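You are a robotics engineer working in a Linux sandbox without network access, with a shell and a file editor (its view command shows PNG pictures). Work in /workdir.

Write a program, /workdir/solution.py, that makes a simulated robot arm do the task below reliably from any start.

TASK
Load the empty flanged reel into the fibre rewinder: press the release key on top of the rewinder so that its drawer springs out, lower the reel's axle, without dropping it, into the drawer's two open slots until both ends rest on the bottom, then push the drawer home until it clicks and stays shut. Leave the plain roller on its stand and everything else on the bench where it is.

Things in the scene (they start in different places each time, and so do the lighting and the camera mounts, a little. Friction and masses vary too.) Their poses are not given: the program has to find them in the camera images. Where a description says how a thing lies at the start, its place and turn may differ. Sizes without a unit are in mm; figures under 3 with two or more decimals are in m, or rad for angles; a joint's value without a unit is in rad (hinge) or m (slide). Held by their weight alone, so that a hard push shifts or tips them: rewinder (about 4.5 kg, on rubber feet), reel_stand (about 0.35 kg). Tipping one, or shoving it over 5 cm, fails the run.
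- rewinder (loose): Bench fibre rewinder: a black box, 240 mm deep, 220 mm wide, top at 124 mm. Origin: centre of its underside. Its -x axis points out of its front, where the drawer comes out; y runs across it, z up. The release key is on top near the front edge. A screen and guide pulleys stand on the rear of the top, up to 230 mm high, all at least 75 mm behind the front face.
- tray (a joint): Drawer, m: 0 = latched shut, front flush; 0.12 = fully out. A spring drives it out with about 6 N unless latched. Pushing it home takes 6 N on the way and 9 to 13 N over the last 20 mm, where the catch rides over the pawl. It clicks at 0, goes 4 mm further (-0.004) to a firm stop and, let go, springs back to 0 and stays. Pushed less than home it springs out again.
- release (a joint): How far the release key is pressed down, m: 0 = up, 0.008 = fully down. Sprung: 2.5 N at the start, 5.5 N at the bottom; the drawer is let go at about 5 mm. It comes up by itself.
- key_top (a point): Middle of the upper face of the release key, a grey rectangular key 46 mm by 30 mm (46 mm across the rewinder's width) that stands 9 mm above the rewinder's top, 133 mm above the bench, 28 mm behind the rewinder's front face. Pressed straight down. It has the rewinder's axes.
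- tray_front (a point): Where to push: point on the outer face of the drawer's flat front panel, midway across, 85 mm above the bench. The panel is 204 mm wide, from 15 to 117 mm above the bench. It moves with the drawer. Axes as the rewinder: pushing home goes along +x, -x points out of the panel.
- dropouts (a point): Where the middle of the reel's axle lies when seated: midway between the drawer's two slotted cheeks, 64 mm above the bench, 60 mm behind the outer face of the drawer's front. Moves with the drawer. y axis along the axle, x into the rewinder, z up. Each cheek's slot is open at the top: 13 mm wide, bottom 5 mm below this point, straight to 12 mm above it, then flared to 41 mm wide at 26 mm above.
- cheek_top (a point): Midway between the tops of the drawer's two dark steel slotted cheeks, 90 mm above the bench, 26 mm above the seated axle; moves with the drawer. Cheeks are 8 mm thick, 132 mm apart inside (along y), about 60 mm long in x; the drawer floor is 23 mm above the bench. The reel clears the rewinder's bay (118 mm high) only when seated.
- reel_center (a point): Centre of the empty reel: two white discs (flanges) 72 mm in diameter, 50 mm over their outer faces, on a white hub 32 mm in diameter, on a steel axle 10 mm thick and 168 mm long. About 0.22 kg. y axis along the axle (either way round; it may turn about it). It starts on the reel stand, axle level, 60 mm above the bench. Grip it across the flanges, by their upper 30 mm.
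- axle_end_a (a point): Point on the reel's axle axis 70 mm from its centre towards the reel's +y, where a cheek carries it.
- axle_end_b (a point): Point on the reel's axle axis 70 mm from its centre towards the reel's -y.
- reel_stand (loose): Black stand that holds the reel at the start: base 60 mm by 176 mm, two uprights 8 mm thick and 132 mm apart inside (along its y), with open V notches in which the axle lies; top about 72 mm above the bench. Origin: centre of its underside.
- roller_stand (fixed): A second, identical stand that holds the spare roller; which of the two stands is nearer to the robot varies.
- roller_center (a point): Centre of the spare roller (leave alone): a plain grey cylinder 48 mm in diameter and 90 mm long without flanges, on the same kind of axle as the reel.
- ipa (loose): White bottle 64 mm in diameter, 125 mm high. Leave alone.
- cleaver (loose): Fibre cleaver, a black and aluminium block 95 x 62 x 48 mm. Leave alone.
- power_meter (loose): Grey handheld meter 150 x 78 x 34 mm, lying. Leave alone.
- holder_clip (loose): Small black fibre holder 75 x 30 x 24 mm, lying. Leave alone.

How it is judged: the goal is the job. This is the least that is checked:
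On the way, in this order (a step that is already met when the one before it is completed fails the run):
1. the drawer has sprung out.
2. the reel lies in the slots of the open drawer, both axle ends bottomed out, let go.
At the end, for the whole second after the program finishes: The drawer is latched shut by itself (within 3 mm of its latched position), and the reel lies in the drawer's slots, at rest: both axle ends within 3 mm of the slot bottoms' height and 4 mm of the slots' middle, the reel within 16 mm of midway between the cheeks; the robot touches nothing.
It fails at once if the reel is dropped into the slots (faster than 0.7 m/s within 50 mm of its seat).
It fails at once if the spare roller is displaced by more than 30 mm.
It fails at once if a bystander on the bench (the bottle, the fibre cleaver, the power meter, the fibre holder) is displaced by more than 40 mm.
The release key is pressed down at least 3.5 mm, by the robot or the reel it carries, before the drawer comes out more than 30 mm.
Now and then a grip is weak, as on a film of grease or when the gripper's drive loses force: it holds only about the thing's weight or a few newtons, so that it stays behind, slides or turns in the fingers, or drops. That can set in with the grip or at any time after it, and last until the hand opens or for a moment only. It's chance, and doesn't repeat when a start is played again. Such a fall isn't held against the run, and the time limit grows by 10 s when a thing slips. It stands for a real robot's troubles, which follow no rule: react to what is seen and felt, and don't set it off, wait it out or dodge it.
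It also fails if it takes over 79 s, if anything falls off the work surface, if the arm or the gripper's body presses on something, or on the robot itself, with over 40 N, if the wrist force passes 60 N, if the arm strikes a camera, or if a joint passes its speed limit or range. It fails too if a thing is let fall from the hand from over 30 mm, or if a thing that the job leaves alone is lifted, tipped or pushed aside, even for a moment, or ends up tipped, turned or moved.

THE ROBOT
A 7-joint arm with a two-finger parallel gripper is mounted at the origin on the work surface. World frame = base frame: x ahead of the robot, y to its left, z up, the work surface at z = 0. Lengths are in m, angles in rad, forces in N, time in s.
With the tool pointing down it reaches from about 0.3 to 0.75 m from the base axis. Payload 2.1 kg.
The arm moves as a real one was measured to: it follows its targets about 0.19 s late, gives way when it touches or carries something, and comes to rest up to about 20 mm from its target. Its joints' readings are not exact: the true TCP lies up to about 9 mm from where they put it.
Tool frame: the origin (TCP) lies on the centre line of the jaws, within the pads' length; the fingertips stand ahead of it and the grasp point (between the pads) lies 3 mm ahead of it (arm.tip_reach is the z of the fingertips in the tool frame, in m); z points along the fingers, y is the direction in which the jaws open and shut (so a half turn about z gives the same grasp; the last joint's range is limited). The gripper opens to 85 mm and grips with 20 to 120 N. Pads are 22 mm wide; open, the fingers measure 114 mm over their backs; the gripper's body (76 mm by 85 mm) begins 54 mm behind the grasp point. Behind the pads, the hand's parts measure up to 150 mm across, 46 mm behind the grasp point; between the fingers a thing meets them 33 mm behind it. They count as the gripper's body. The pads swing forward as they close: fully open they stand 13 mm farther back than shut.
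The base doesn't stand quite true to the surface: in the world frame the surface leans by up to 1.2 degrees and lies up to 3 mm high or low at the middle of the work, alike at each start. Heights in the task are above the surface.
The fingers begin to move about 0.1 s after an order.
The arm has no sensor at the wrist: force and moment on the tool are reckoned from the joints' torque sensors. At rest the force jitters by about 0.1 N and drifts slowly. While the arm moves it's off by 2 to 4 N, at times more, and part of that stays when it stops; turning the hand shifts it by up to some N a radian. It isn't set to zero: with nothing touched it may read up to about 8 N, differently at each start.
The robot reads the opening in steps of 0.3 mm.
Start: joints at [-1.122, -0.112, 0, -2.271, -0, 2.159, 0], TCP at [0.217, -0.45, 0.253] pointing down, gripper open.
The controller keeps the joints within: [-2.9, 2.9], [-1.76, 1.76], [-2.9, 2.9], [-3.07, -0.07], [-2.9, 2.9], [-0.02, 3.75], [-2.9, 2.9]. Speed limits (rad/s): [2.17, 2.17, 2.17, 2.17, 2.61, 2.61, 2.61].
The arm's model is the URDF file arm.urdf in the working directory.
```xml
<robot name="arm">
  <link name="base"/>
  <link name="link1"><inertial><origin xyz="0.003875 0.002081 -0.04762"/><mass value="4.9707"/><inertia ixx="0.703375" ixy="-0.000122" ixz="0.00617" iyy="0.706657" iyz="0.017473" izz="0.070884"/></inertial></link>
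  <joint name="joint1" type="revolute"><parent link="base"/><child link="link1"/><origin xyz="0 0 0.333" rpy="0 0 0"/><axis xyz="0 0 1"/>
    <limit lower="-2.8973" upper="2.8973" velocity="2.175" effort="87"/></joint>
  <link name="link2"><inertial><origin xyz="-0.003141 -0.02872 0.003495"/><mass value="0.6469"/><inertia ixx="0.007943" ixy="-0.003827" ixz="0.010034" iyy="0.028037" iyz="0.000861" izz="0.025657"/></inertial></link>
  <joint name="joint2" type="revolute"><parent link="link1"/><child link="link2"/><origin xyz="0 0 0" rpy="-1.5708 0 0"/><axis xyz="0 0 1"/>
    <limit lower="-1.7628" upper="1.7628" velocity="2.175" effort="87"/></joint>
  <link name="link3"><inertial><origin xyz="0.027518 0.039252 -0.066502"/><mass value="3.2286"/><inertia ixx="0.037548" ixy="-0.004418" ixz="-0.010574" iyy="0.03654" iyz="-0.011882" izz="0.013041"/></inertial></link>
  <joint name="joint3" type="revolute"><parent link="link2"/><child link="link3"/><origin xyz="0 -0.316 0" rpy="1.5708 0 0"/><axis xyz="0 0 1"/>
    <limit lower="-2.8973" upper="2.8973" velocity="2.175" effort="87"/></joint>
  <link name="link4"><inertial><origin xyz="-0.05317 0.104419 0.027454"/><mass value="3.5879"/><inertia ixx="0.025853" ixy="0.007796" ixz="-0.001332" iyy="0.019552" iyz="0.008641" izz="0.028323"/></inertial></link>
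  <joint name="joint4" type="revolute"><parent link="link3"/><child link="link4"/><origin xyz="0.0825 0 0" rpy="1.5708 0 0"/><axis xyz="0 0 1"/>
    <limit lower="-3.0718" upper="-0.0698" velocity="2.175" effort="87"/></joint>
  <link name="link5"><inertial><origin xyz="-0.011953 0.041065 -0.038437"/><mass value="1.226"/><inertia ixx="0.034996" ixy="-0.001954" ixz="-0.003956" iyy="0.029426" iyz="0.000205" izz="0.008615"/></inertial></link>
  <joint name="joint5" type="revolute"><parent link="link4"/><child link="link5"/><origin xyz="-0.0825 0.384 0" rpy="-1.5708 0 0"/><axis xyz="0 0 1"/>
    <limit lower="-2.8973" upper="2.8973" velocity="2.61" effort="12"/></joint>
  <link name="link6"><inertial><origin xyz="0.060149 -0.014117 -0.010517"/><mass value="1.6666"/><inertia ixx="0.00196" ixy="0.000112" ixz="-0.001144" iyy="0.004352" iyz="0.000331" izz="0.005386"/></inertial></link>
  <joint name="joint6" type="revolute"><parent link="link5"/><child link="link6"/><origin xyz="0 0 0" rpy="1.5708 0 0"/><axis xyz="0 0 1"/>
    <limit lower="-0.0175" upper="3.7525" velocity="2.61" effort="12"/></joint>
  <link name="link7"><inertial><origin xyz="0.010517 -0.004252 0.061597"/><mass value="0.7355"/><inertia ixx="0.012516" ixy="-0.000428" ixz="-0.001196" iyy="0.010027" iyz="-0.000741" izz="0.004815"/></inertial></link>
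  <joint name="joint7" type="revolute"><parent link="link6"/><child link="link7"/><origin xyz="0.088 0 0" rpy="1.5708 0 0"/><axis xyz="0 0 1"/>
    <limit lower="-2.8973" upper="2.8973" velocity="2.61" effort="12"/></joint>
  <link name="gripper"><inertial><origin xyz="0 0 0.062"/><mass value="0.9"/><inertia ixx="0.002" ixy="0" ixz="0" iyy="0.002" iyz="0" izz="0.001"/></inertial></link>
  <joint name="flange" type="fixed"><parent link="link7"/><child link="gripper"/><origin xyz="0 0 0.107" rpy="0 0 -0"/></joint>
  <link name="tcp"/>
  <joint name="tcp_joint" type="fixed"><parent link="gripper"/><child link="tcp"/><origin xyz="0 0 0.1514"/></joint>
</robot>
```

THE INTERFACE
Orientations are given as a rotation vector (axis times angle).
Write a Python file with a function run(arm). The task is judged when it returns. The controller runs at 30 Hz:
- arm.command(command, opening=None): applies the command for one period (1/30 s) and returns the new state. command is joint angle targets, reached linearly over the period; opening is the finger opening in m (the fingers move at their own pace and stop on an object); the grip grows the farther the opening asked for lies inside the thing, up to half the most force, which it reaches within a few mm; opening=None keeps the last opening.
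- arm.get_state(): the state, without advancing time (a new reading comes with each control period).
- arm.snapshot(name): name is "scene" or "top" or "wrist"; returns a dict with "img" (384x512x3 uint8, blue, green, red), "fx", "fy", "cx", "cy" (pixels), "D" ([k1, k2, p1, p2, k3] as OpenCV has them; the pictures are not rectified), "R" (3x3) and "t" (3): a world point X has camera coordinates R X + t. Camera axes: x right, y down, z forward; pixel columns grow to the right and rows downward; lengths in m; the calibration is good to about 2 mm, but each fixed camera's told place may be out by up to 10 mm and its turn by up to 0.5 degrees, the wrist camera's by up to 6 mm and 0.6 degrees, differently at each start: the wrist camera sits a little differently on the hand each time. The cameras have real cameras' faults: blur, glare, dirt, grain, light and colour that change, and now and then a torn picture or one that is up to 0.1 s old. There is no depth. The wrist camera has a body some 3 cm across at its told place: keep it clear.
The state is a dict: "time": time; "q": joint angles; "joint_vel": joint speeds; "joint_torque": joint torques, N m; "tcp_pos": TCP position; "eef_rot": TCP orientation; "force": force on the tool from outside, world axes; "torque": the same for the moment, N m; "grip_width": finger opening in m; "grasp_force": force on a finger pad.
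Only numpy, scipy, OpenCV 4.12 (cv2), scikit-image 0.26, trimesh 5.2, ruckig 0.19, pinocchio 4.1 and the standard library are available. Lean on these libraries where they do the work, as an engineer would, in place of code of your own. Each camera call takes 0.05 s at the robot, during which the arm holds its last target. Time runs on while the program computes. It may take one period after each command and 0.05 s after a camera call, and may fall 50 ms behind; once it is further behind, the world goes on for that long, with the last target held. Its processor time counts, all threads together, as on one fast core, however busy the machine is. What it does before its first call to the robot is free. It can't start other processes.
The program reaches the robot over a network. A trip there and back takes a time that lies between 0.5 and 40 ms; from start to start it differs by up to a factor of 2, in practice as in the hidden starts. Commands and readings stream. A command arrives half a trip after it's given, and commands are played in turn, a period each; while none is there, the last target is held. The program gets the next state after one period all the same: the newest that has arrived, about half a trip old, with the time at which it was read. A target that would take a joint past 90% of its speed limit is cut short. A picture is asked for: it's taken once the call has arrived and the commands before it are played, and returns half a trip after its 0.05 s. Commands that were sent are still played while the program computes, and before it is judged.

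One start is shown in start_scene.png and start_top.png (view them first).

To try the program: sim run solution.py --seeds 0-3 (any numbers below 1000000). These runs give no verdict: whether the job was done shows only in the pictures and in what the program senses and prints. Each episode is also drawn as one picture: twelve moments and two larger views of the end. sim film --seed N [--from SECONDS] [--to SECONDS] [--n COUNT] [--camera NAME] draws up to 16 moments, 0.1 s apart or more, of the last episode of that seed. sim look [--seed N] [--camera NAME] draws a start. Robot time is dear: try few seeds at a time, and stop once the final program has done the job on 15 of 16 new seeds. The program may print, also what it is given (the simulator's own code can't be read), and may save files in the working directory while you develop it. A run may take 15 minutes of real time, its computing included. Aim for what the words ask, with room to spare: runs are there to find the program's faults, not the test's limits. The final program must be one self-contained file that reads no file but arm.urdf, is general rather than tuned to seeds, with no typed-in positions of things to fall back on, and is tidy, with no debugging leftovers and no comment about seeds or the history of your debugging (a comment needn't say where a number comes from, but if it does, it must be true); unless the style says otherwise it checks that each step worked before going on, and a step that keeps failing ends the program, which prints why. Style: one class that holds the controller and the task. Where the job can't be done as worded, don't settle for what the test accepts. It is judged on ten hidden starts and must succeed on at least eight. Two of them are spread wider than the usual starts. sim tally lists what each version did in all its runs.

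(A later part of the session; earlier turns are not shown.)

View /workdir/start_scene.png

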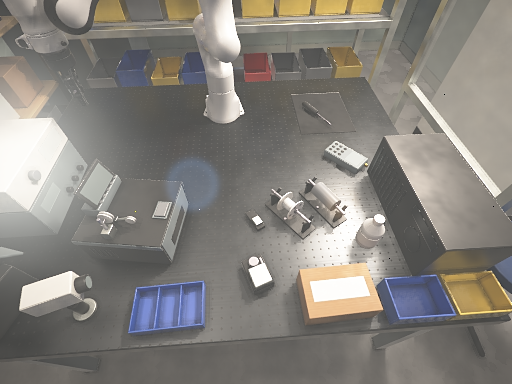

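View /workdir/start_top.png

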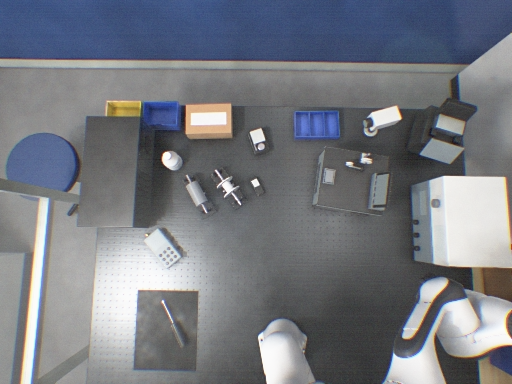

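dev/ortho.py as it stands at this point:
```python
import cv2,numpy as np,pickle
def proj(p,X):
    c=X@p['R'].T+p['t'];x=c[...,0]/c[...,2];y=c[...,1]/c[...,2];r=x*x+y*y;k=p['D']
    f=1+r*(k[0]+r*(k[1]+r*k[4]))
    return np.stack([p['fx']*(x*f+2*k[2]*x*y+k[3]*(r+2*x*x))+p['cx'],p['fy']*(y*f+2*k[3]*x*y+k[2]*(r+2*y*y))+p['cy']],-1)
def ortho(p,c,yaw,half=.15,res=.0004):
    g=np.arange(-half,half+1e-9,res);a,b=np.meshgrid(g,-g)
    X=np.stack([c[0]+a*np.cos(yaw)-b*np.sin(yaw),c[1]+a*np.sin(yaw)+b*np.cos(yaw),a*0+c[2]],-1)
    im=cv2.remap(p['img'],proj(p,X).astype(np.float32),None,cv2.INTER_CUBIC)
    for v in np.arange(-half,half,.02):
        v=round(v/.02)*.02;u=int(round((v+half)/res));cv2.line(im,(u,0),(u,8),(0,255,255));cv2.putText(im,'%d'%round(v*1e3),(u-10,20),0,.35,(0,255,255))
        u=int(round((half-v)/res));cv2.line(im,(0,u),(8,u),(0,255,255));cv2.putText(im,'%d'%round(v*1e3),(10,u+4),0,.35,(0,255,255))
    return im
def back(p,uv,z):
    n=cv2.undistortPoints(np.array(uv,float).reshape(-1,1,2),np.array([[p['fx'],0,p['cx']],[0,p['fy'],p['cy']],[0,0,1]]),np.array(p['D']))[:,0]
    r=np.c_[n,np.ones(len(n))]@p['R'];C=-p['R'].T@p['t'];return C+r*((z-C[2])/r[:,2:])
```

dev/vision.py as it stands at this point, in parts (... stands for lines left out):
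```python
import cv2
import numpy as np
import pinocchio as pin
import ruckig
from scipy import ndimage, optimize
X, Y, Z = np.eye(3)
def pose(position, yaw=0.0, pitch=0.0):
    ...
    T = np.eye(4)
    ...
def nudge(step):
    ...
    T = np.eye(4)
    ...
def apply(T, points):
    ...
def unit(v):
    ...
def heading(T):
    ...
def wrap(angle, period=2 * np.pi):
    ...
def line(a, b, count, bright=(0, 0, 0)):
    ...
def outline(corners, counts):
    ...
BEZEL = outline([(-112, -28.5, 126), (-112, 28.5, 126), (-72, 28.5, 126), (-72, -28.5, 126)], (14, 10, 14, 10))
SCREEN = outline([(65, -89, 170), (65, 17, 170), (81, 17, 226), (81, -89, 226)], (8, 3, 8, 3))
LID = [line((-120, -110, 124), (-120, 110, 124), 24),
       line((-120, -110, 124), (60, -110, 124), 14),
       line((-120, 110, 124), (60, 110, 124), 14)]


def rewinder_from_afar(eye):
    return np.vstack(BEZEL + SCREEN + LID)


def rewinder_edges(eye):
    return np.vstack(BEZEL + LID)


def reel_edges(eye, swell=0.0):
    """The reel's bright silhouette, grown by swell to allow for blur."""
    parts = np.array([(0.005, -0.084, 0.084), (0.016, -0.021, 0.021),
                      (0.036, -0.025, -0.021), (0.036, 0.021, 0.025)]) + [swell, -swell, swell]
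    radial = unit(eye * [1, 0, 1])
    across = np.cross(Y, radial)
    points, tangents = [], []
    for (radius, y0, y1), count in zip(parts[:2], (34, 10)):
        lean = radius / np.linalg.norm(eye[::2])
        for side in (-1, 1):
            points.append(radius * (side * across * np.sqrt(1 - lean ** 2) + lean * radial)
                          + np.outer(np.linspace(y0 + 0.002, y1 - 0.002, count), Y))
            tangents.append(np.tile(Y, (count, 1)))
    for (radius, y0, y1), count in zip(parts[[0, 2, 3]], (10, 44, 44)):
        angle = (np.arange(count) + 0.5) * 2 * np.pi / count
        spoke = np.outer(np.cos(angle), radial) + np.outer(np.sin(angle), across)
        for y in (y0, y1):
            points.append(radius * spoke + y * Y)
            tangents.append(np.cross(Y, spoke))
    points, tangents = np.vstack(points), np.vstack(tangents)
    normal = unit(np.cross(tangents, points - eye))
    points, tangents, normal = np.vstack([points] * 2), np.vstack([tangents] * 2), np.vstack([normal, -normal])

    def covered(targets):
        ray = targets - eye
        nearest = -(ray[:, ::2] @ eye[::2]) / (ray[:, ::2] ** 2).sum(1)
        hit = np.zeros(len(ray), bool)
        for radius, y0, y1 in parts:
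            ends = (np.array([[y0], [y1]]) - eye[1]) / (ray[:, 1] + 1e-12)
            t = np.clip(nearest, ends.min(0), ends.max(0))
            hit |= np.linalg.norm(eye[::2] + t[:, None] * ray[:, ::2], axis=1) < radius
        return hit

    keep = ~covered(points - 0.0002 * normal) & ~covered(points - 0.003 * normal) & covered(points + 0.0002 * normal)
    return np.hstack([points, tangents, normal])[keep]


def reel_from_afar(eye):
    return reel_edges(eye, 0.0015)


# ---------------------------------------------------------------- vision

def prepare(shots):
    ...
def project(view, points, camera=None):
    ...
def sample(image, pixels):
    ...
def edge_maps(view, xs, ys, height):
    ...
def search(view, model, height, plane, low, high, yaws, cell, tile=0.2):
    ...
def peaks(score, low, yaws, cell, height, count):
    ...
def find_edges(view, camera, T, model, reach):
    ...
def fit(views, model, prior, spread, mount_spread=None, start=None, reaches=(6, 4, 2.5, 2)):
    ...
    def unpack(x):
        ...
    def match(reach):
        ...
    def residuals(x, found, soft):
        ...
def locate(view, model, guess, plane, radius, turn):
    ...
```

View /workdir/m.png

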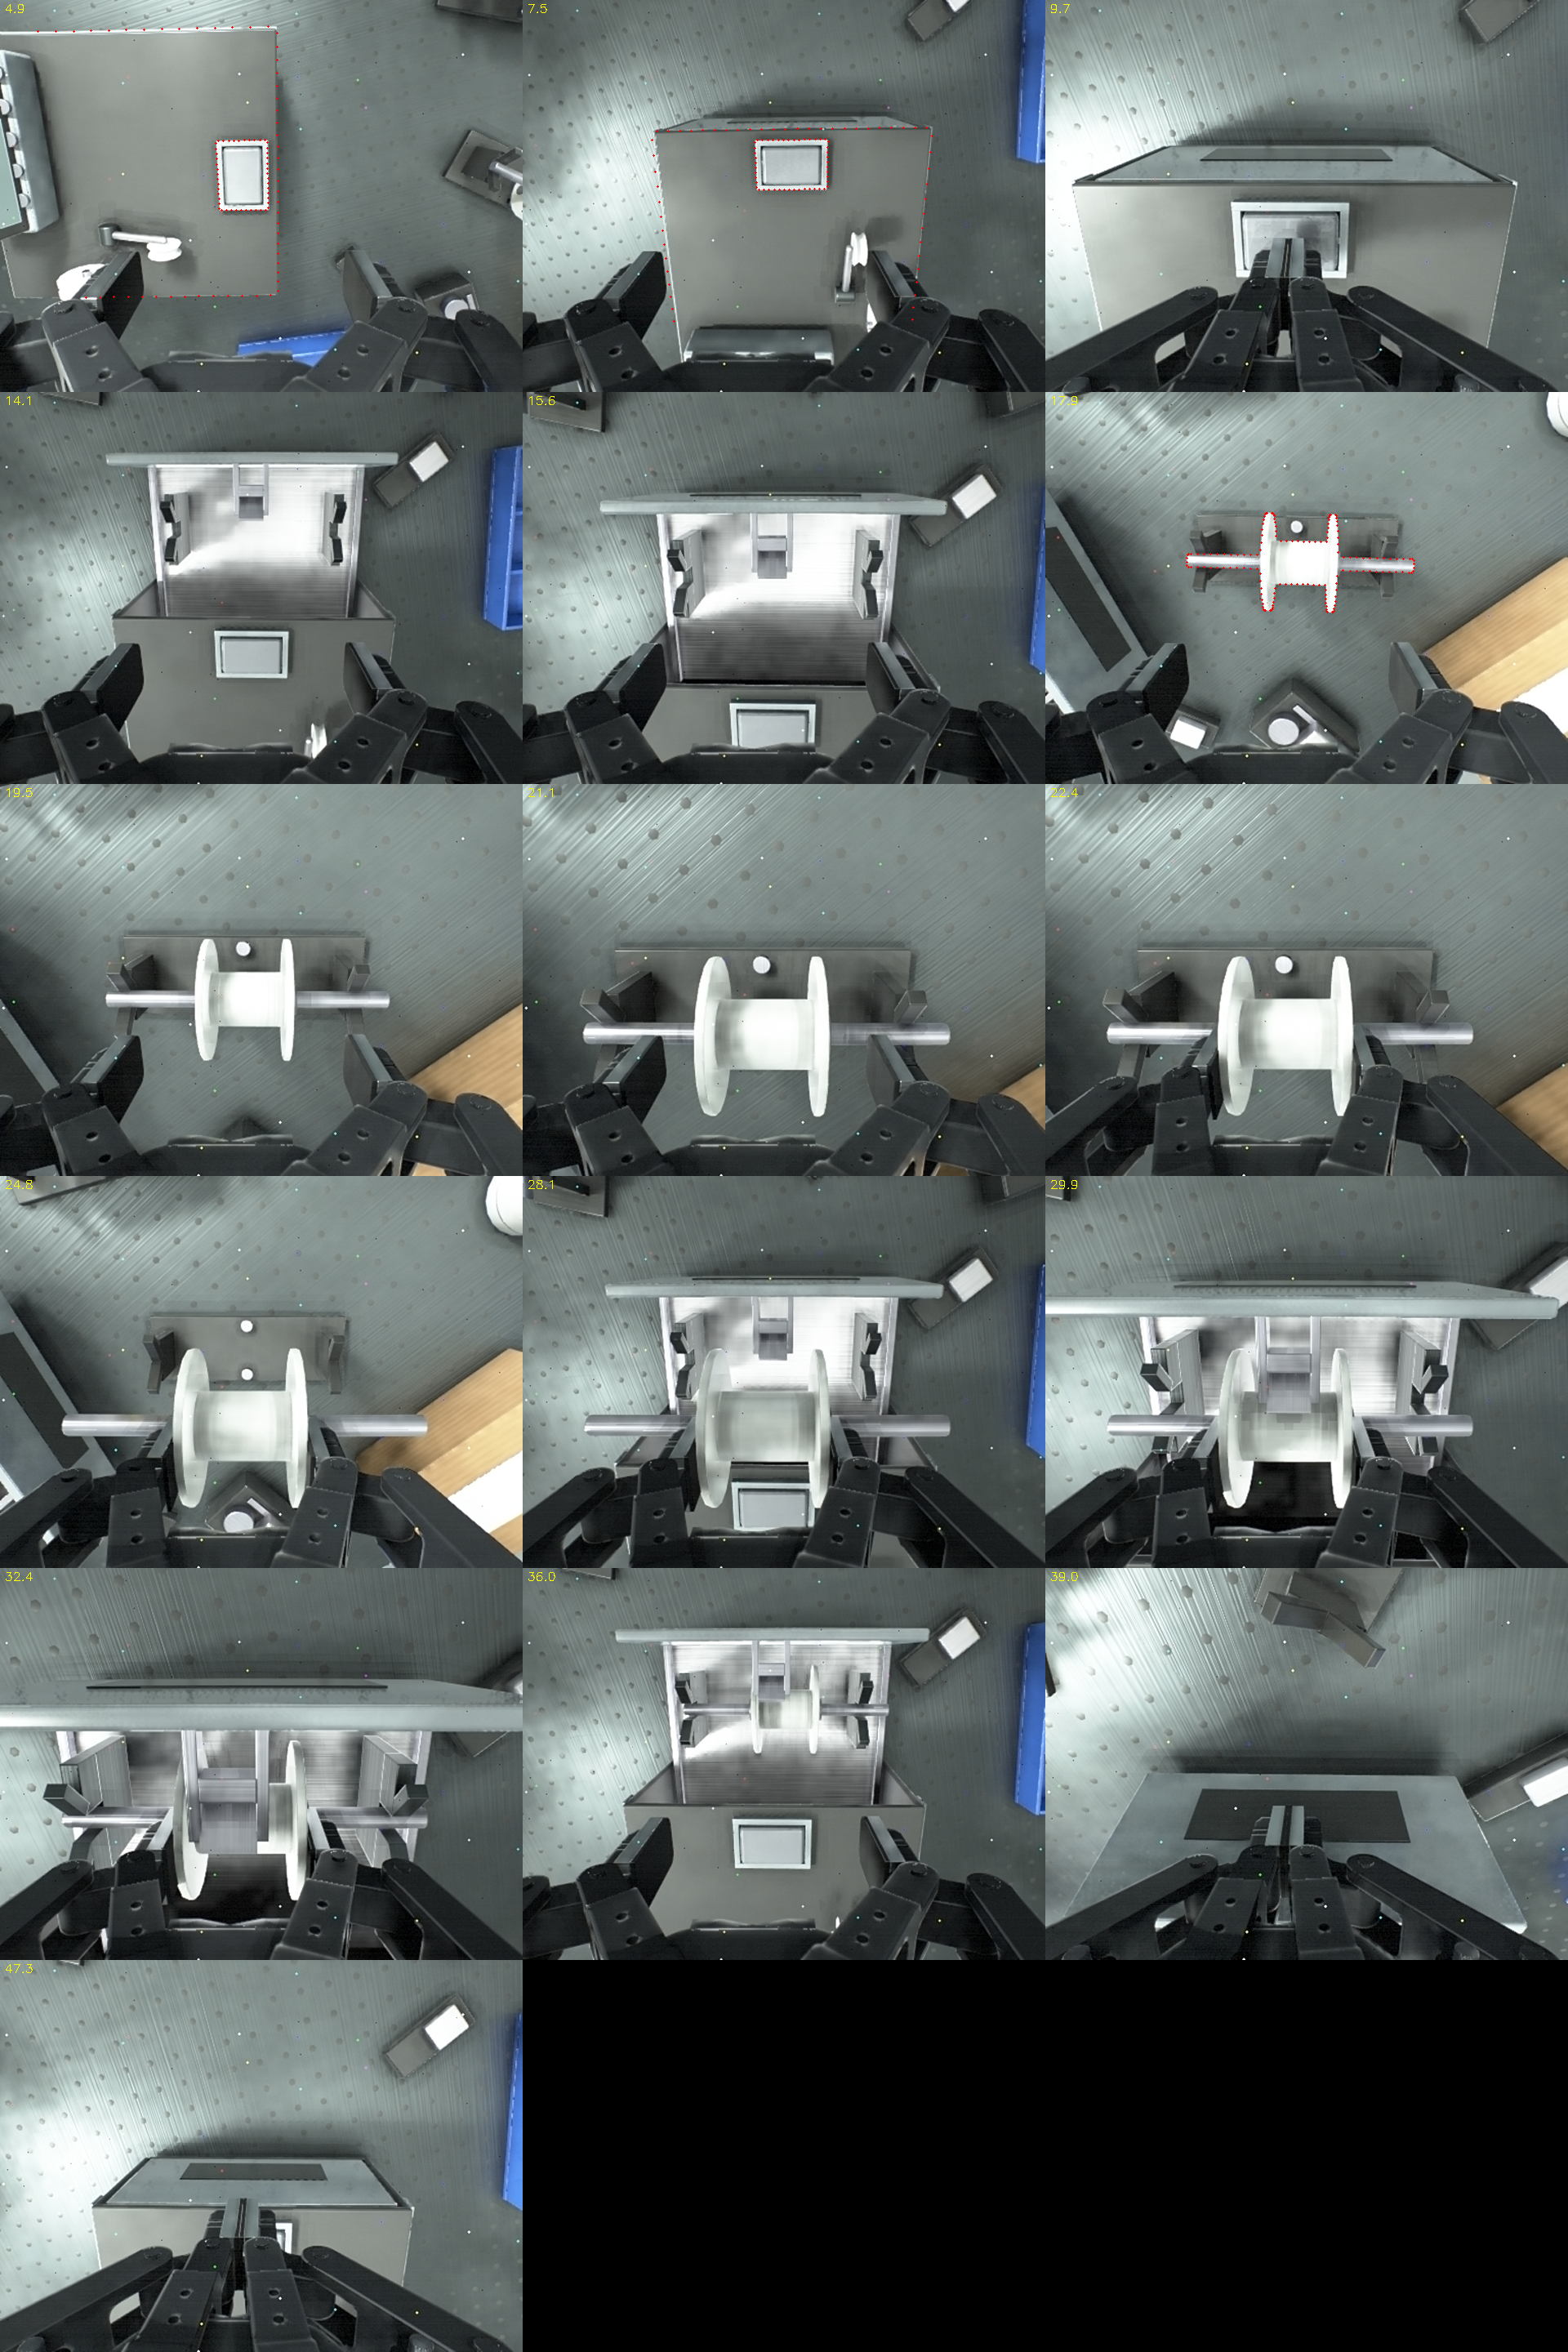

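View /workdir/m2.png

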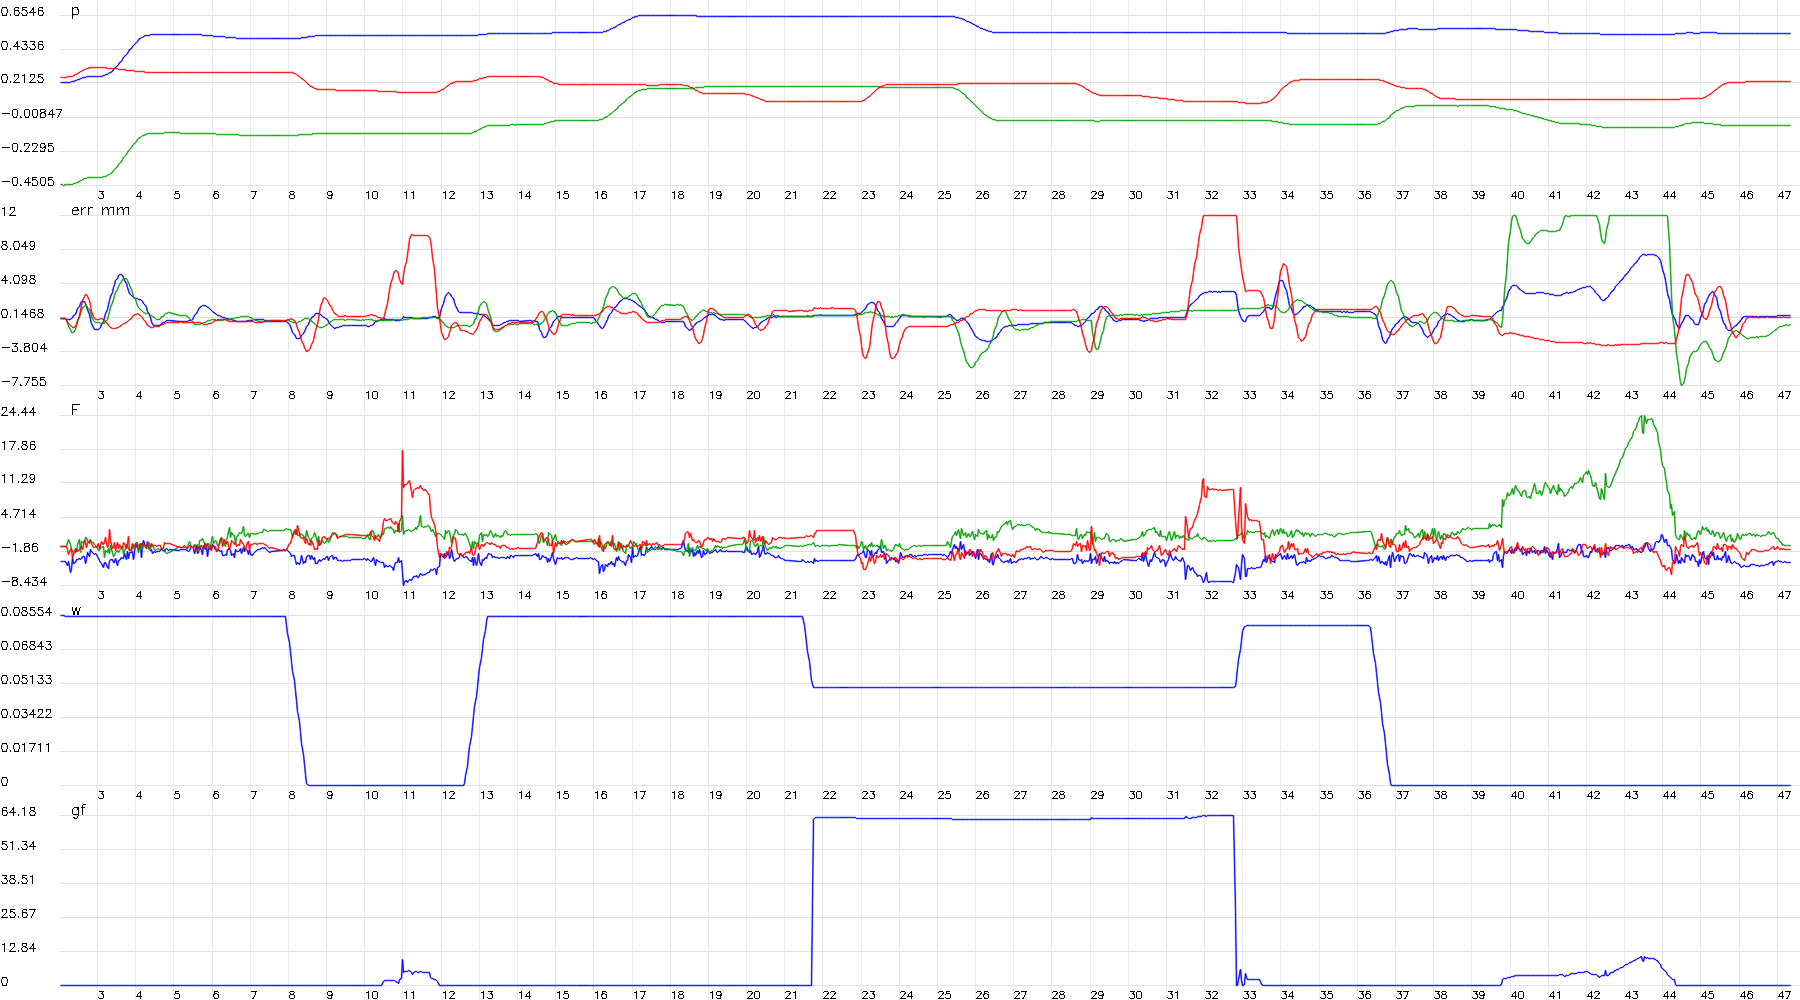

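```bash
cd /workdir; cat > dev/t1.py <<'E'
import sys,pickle;sys.path.insert(0,'dev')
from vision import *
from ortho import ortho
np.set_printoptions(precision=1,suppress=True,linewidth=150)
D=pickle.load(open('data/run_213586892.pkl','rb'));rew=D['fits'][0][2][0];seat=rew@pose((-.18,0,.064))
for l in D['log']:
    s=l[1]
    if 28.4<s['time']<29.5: print('%.2f'%s['time'],apply(np.linalg.inv(seat),s['tcp_pos'])*1e3,s['force']@rew[:3,:3],round(s['grasp_force'],1))
def ov(v,z):
    c=np.linalg.inv(seat)@v['camera'];p=dict(v,R=c[:3,:3].T,t=-c[:3,:3].T@c[:3,3]);print(c[:3,3]*1e3)
    return ortho(p,(0,0,z),0,.11,.0003)
V=D['looks']
cv2.imwrite('m.png',np.vstack([np.hstack([ov(V[5],.053),ov(V[6],.053)]),np.hstack([ov(V[5],.026),ov(V[6],.026)])]))
E
python3 dev/t1.py
```

View /workdir/m.png

View /workdir/pics/film_2_4.png

```text
28.41 [  0.5  -0.4 147.8] [-0.4 -3.7 -1.9] 62.4
28.44 [  0.5  -0.4 147.9] [-0.4 -3.7 -2. ] 62.4
28.48 [  0.5  -0.4 147.9] [-0.4 -3.6 -1.9] 62.4
28.51 [  0.5  -0.4 147.8] [-0.2 -3.6 -1.7] 62.4
28.54 [  0.5  -0.5 147.6] [-0.3 -3.5 -1.1] 62.4
28.57 [  0.5  -0.6 147.2] [-0.  -4.4 -0.4] 62.4
28.61 [  0.5  -0.7 146.2] [ 0.  -4.5 -0.8] 62.4
28.64 [  0.5  -0.8 144.7] [-1.5 -4.4 -0.1] 62.4
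28.68 [  0.5  -0.8 142.4] [-0.2 -2.6 -1.1] 62.4
28.71 [  0.5  -0.8 139.3] [ 0.4 -3.6 -0.6] 62.4
28.74 [  0.5  -0.8 135.5] [-0.5 -3.9 -0.4] 62.4
28.77 [  0.4  -0.7 131.1] [-0.5 -3.8 -1.9] 62.4
28.81 [  0.3  -0.6 126.1] [ 0.4 -4.4 -0.7] 62.4
28.84 [  0.3  -0.5 120.8] [-0.4 -4.  -0.9] 62.4
28.88 [  0.3  -0.3 115.4] [-0.1 -4.1 -0.8] 62.4
28.91 [  0.2  -0.1 110. ] [-1.  -4.  -1.7] 62.4
28.94 [  0.2   0.1 104.7] [-0.7 -4.1  0.2] 62.4
28.98 [ 0.2  0.2 99.5] [-0.7 -4.  -1.6] 62.4
29.01 [ 0.2  0.4 94.5] [-1.2 -2.7 -1.6] 62.4
29.04 [ 0.1  0.5 89.7] [ 0.8 -4.3  2.9] 63.1
29.07 [ 1.4  0.9 85.7] [ 1.4 -3.2  0.3] 63.0
29.11 [ 2.5  1.3 82. ] [-0.8 -3.8 -1.7] 62.8
29.14 [ 3.   1.6 78.6] [ 0.7 -2.9 -1.6] 62.8
29.18 [ 3.2  1.9 75.5] [ 0.3 -4.2 -2.3] 62.8
29.21 [ 3.1  2.  72.9] [ 0.1 -3.2 -3. ] 62.8
29.24 [ 2.7  2.  70.9] [-0.1 -2.5 -4.7] 62.8
29.27 [ 2.2  2.  69.4] [ 0.2 -2.8 -3.1] 62.8
29.31 [ 1.6  1.8 68.4] [ 0.3 -3.2 -2.1] 62.8
29.34 [ 1.   1.6 67.8] [ 0.3 -4.  -2.3] 62.8
29.38 [ 0.5  1.3 67.5] [ 0.2 -3.  -2.3] 62.8
29.41 [ 0.1  1.  67.4] [-0.2 -4.  -2.1] 62.8
29.44 [-0.3  0.8 67.2] [-0.6 -4.1 -2. ] 62.8
29.48 [-0.4  0.6 67.1] [-0.1 -4.1 -1.9] 62.8
[-43.7   8.9 311.8]
[-73.8   9.3 262.6]
[-43.7   8.9 311.8]
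[-73.8   9.3 262.6]
```

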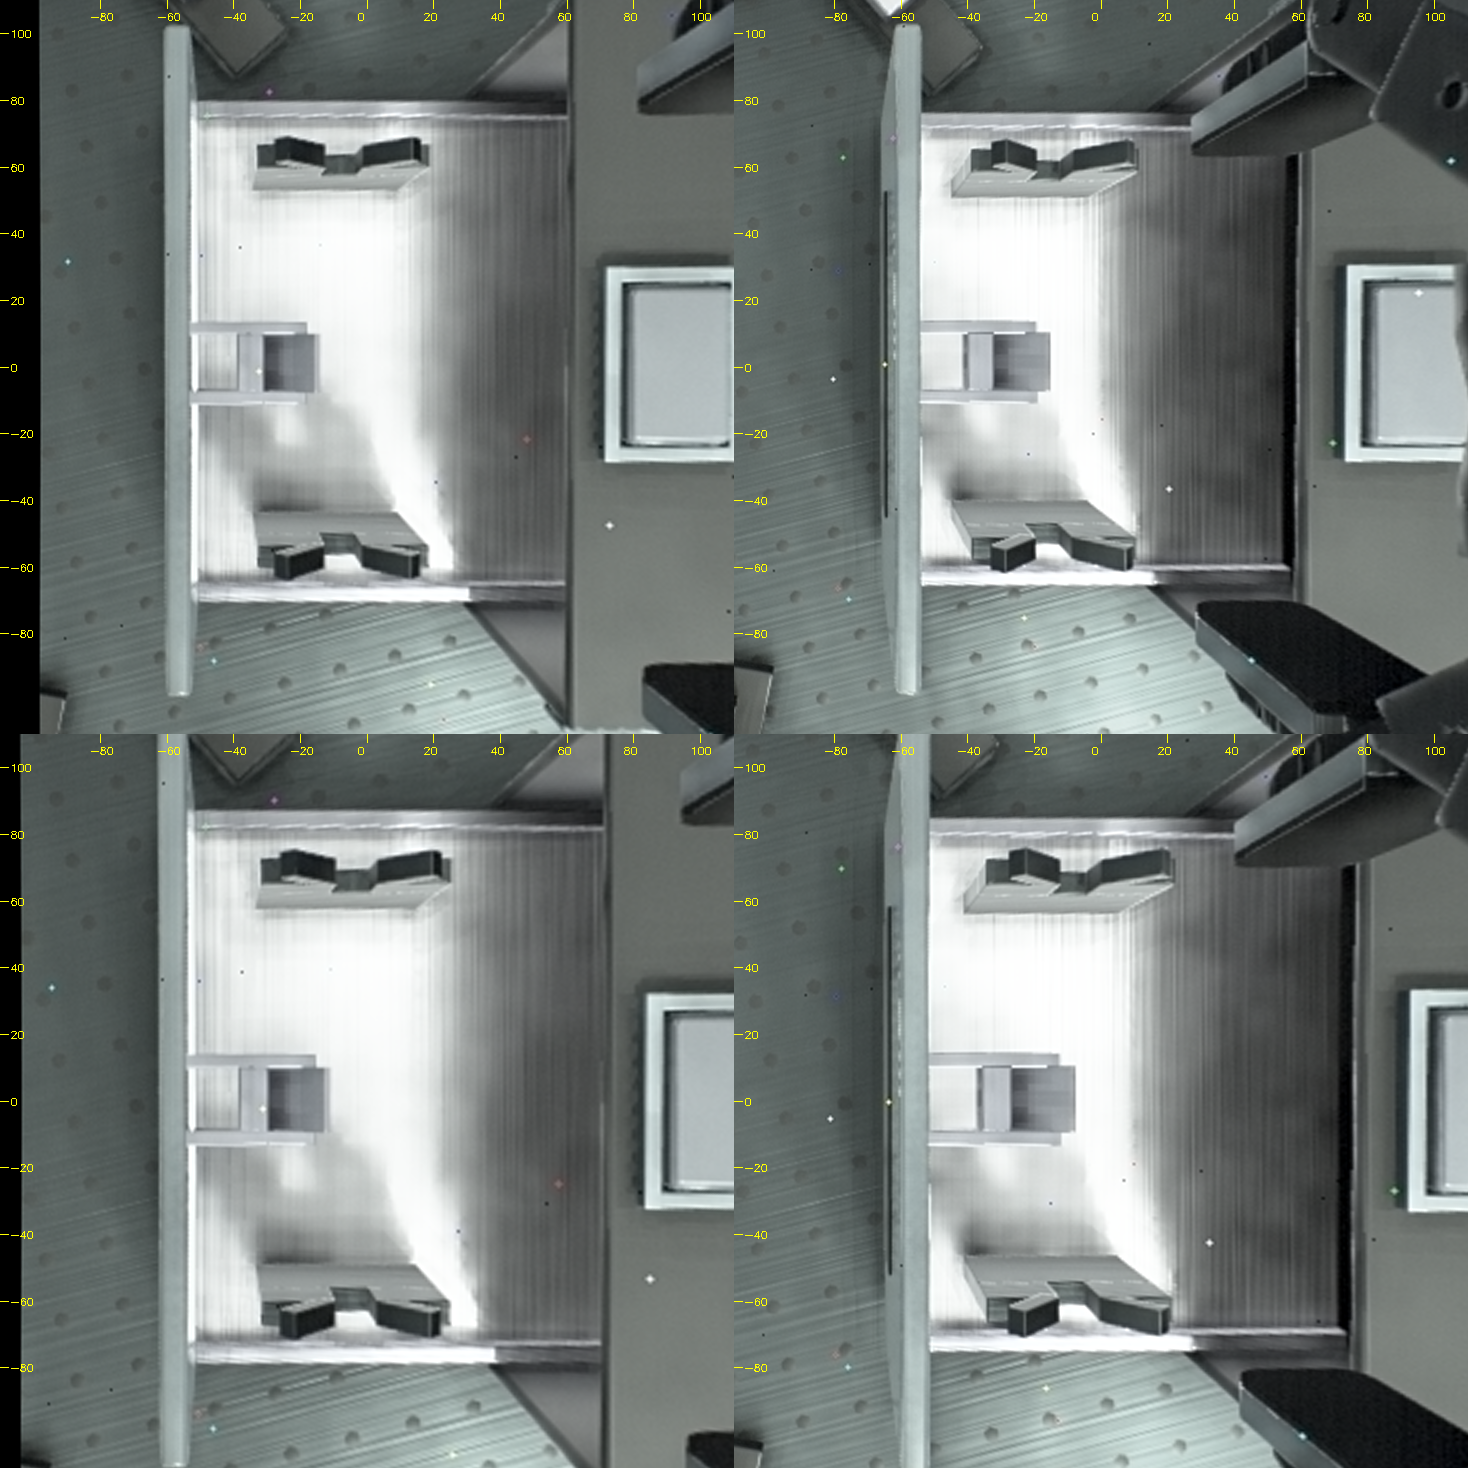

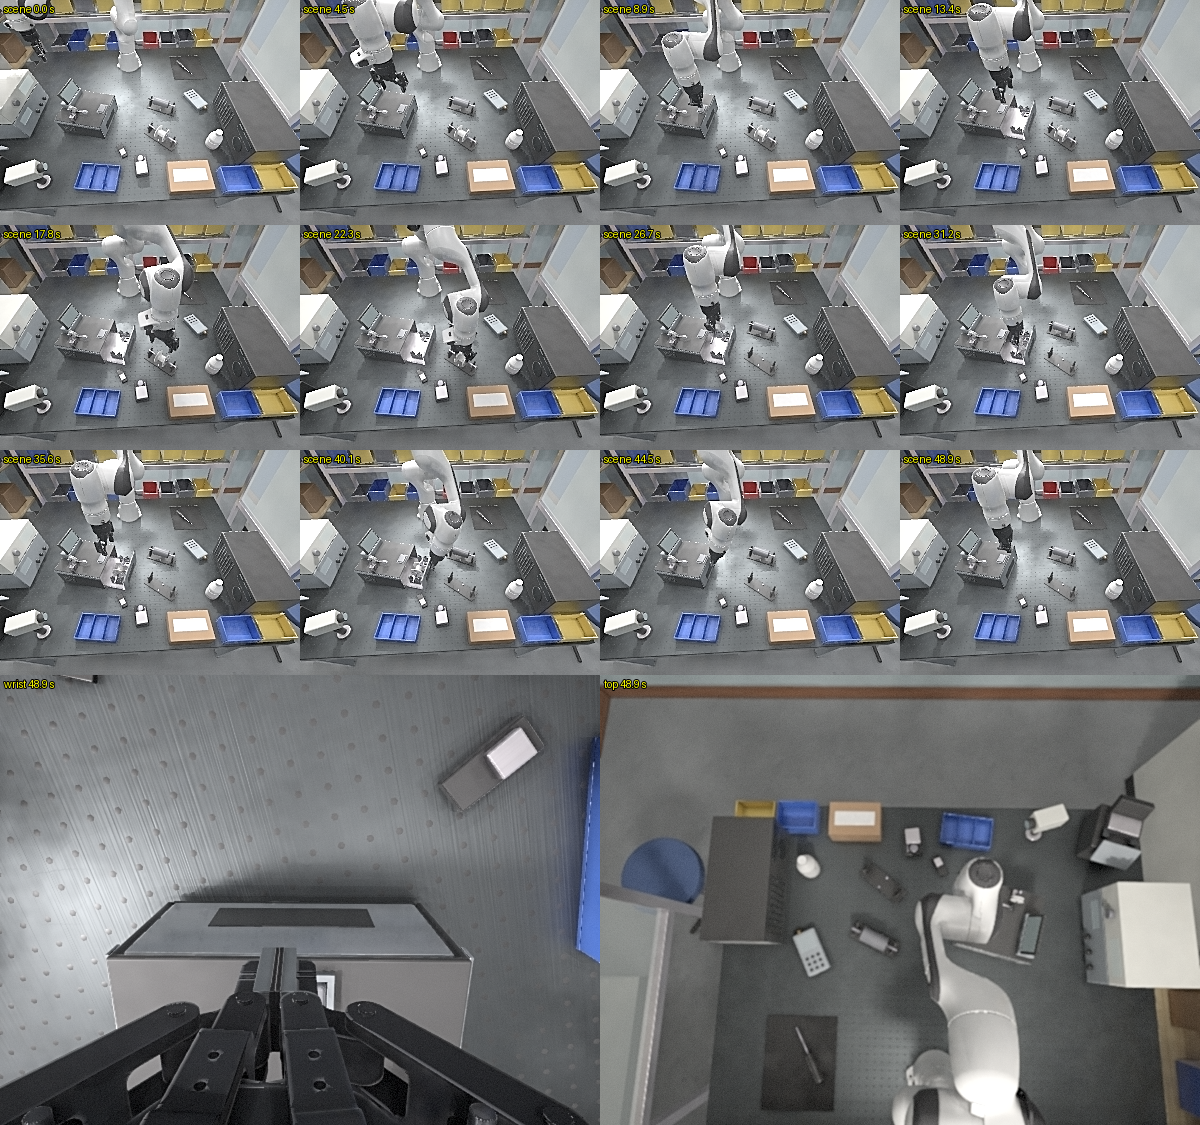

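```bash
cd /workdir; python3 - <<'E'
s=open('dev/vision.py').read()
s=s.replace('''

def rewinder_from_afar''','''
PANEL = [line((-60.5, -100, 53), (-60.5, 100, 53), 16), line((-53, -100, 53), (-53, 100, 53), 16),
         line((-60, -102, 52), (-53, -102, 52), 3), line((-60, 102, 52), (-53, 102, 52), 3)]
CHEEKS = [line((8 * end, y * side, 13.5), (20.5 * end, y * side, 26), 4, Y * side * np.sign(y - 70))
          for end in (-1, 1) for side in (-1, 1) for y in (66, 74)]


def rewinder_from_afar''',1)
s=s.replace('''def reel_edges(''','''def drawer_edges(eye):
    """The front panel's top and the slots' flares, about the place of the seated axle."""
    return np.vstack(PANEL + CHEEKS)


def reel_edges(''',1)
s=s.replace('''def reel_from_afar''','''def reel_on_any_ground(eye):
    """The reel's silhouette where the background may be the brighter, as the drawer's steel floor is."""
    return reel_edges(eye) * ([1] * 6 + [0] * 3)


def reel_from_afar''',1)
s+='''

def mask_hand(view, hand, opening, tip_reach):
    """Mark the fingers and the palm in a wrist view as not to be searched."""
    tip = tip_reach + 0.002 - 0.013 * (opening / 0.085) ** 2.4
    half = opening / 2
    finger = [(0.012, half - 0.001, tip), (0.012, half + 0.01, tip), (0.016, half + 0.02, tip - 0.02),
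              (0.02, half - 0.004, -0.025), (0.02, 0.08, -0.035), (0.02, 0.08, -0.07), (0.02, 0.005, -0.07)]
    palm = [(0.038, 0.045, -0.05), (0.038, 0.045, -0.07), (0.038, -0.045, -0.05), (0.038, -0.045, -0.07)]
    for part in (np.array(finger), np.array(finger) * [1, -1, 1], np.array(palm)):
        corners = project(view, apply(hand, np.vstack([part, part * [-1, 1, 1]])))
        cv2.fillConvexPoly(view["clear"], cv2.convexHull(corners.astype(np.int32)), 0)
'''
open('dev/vision.py','w').write(s)
E
cat > dev/t2.py <<'E'
import sys,pickle;sys.path.insert(0,'dev')
from vision import *
np.set_printoptions(precision=1,suppress=True,linewidth=150)
D=pickle.load(open('data/run_213586892.pkl','rb'));rew=D['fits'][0][2][0];seat=rew@pose((-.18,0,.064));V=D['looks']
def co(T): return np.r_[T[:3,3],pin.rpy.matrixToRpy(T[:3,:3])]*1e3
I=[];inv=np.linalg.inv
def show(v,model,T):
    im=cv2.resize(v['img'],None,fx=1.25,fy=1.25);c=cv2.resize(v['clear'],None,fx=1.25,fy=1.25)<.5;im[c,0]=120
    for u in project(v,apply(T,model(apply(inv(T),v['camera'][:3,3]))[:,:3])): cv2.circle(im,tuple(((u+.5)*1.25).astype(int)),1,(0,0,255),-1)
    I.append(im)
for v in V[2:]: v['clear'][:]=1;mask_hand(v,v['hand'],v['state']['grip_width'],.022)
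for i in (5,6,12,15,17):
    T,_,q=fit([V[i]],drawer_edges,seat,[.005,.003,.003,.003,.003,.01]);print('drawer',V[i]['time'],co(inv(seat)@T),q)
    if i in(5,6,12):show(V[i],drawer_edges,T)
for i in (7,8,9,10,11,12,13,14):
  for mod in (reel_edges,reel_on_any_ground):
    H=V[i]['hand']@np.diag([1,-1,-1,1.]);g=H@pose((0,0,-.029)) if i>8 else D['fits'][1][2][0]
    T,_,q=fit([V[i]],mod,g,[.005,.003,.008,.02,1e-5,.02],reaches=(10,6,3,2));print('reel',V[i]['time'],co(inv(H)@T),co(T)[:3],co(inv(seat)@T)[:3],q)
  if i in(9,11,12,13,14):show(V[i],mod,T)
for i in (15,5):
 for mod in (reel_edges,reel_on_any_ground):
  s,g=locate(V[i],mod,seat,.064,.03,.12)
  T,_,q=fit([V[i]],mod,g,[.01,.01,.01,.05,1e-5,.05]);print('seated',i,s,co(inv(seat)@T),q)
  if i==15 and mod is reel_on_any_ground:show(V[i],mod,T)
cv2.imwrite('m.png',np.vstack([np.hstack(I[i:i+3]) for i in (0,3,6)]))
E
python3 dev/t2.py
```

View /workdir/m.png

```text
drawer 14.05 [-0.2  2.1 -2.2  0.2 -0.   1.9] 0.9777448
drawer 15.5833 [-1.   2.5 -2.1  0.2  0.4  0.5] 0.8442392
drawer 28.1083 [-0.7  2.6 -2.2  0.2  0.3 -0. ] 0.92010987
drawer 35.9667 [-0.5  2.1 -2.3  0.2  0.   2.6] 0.9368323
drawer 47.3333 [-0.   1.8 -1.6 -0.   0.1 -1.1] 0.1684537
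reel 17.8833 [ -13.7    3.9 -140.6   10.    -1.7  -21.7] [645.5 187.2  59.3] [-237.8   48.5   -3. ] 0.9247857
reel 17.8833 [ -13.7    3.9 -140.5   10.2   -1.7  -21.8] [645.5 187.2  59.4] [-237.8   48.5   -2.9] 0.91881776
reel 19.5083 [ -0.1   0.5 -81.8   2.7  -2.    0.4] [645.5 188.2  59.5] [-238.8   48.2   -2.8] 0.9160283
reel 19.5083 [ -0.1   0.5 -81.8   2.7  -2.    0.4] [645.5 188.2  59.5] [-238.8   48.2   -2.8] 0.9160283
reel 21.1083 [ -0.9   0.8 -31.5  -1.9   0.   10.3] [645.6 188.6  59.6] [-239.2   48.2   -2.7] 0.79572713
reel 21.1083 [ -0.9   0.8 -31.5  -1.9   0.    9.4] [645.6 188.6  59.6] [-239.2   48.2   -2.7] 0.806509
reel 22.4083 [ -1.1   1.  -32.1   0.3  -0.    2.4] [645.7 189.   59.4] [-239.7   48.2   -2.9] 0.9185098
reel 22.4083 [ -1.1   1.  -32.1   0.1  -0.    2.6] [645.7 189.   59.4] [-239.7   48.2   -2.9] 0.92593896
reel 24.8417 [ -1.1   1.  -32.3  -1.5   0.    0.1] [644.7 187.8 173. ] [-237.7   48.2  110.6] 0.90697706
reel 24.8417 [ -1.1   1.  -32.3  -1.   -0.   -0. ] [644.7 187.8 173. ] [-237.7   48.2  110.7] 0.91484576
reel 28.1083 [  2.3   0.7 -28.5   3.2  -0.   13.3] [540.1 -33.9 182.5] [  2.8   0.3 119.3] 0.42192835
reel 28.1083 [ -1.    1.  -32.3   2.7  -0.    3.4] [541.2 -30.8 178.7] [ -0.5   0.6 115.6] 0.78013366
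reel 29.875 [  2.2   0.7 -30.4   9.3  -0.    3.6] [540.8 -33.6  98.7] [ 1.9  0.4 35.5] 0.5284186
reel 29.875 [ -1.    1.1 -32.1   0.1  -0.    1.9] [542.  -30.6  96.9] [-1.3  0.8 33.7] 0.77796286
reel 32.4417 [  2.8   0.6 -31.   16.6   0.   -0.1] [544.5 -33.9  61.1] [ 1.2  3.8 -2.1] 0.44917974
reel 32.4417 [  2.8   0.8 -29.7   5.2  -0.    1.7] [544.6 -34.   62.5] [ 1.2  4.  -0.7] 0.46963504
seated 15 0.38226455 [ 2.9 10.7 -3.7 21.1  4.8  3.1] 0.5387846
seated 15 0.30709207 [-0.9 10.9 -4.  21.8  4.8  0.9] 0.7546811
seated 5 0.19507587 [ 26.8 -11.7  -3.1   7.9   5.5 133.6] 0.17388491
seated 5 0.14577459 [31.4 -2.8 -3.8 11.3  5.  59.4] 0.21499474
```

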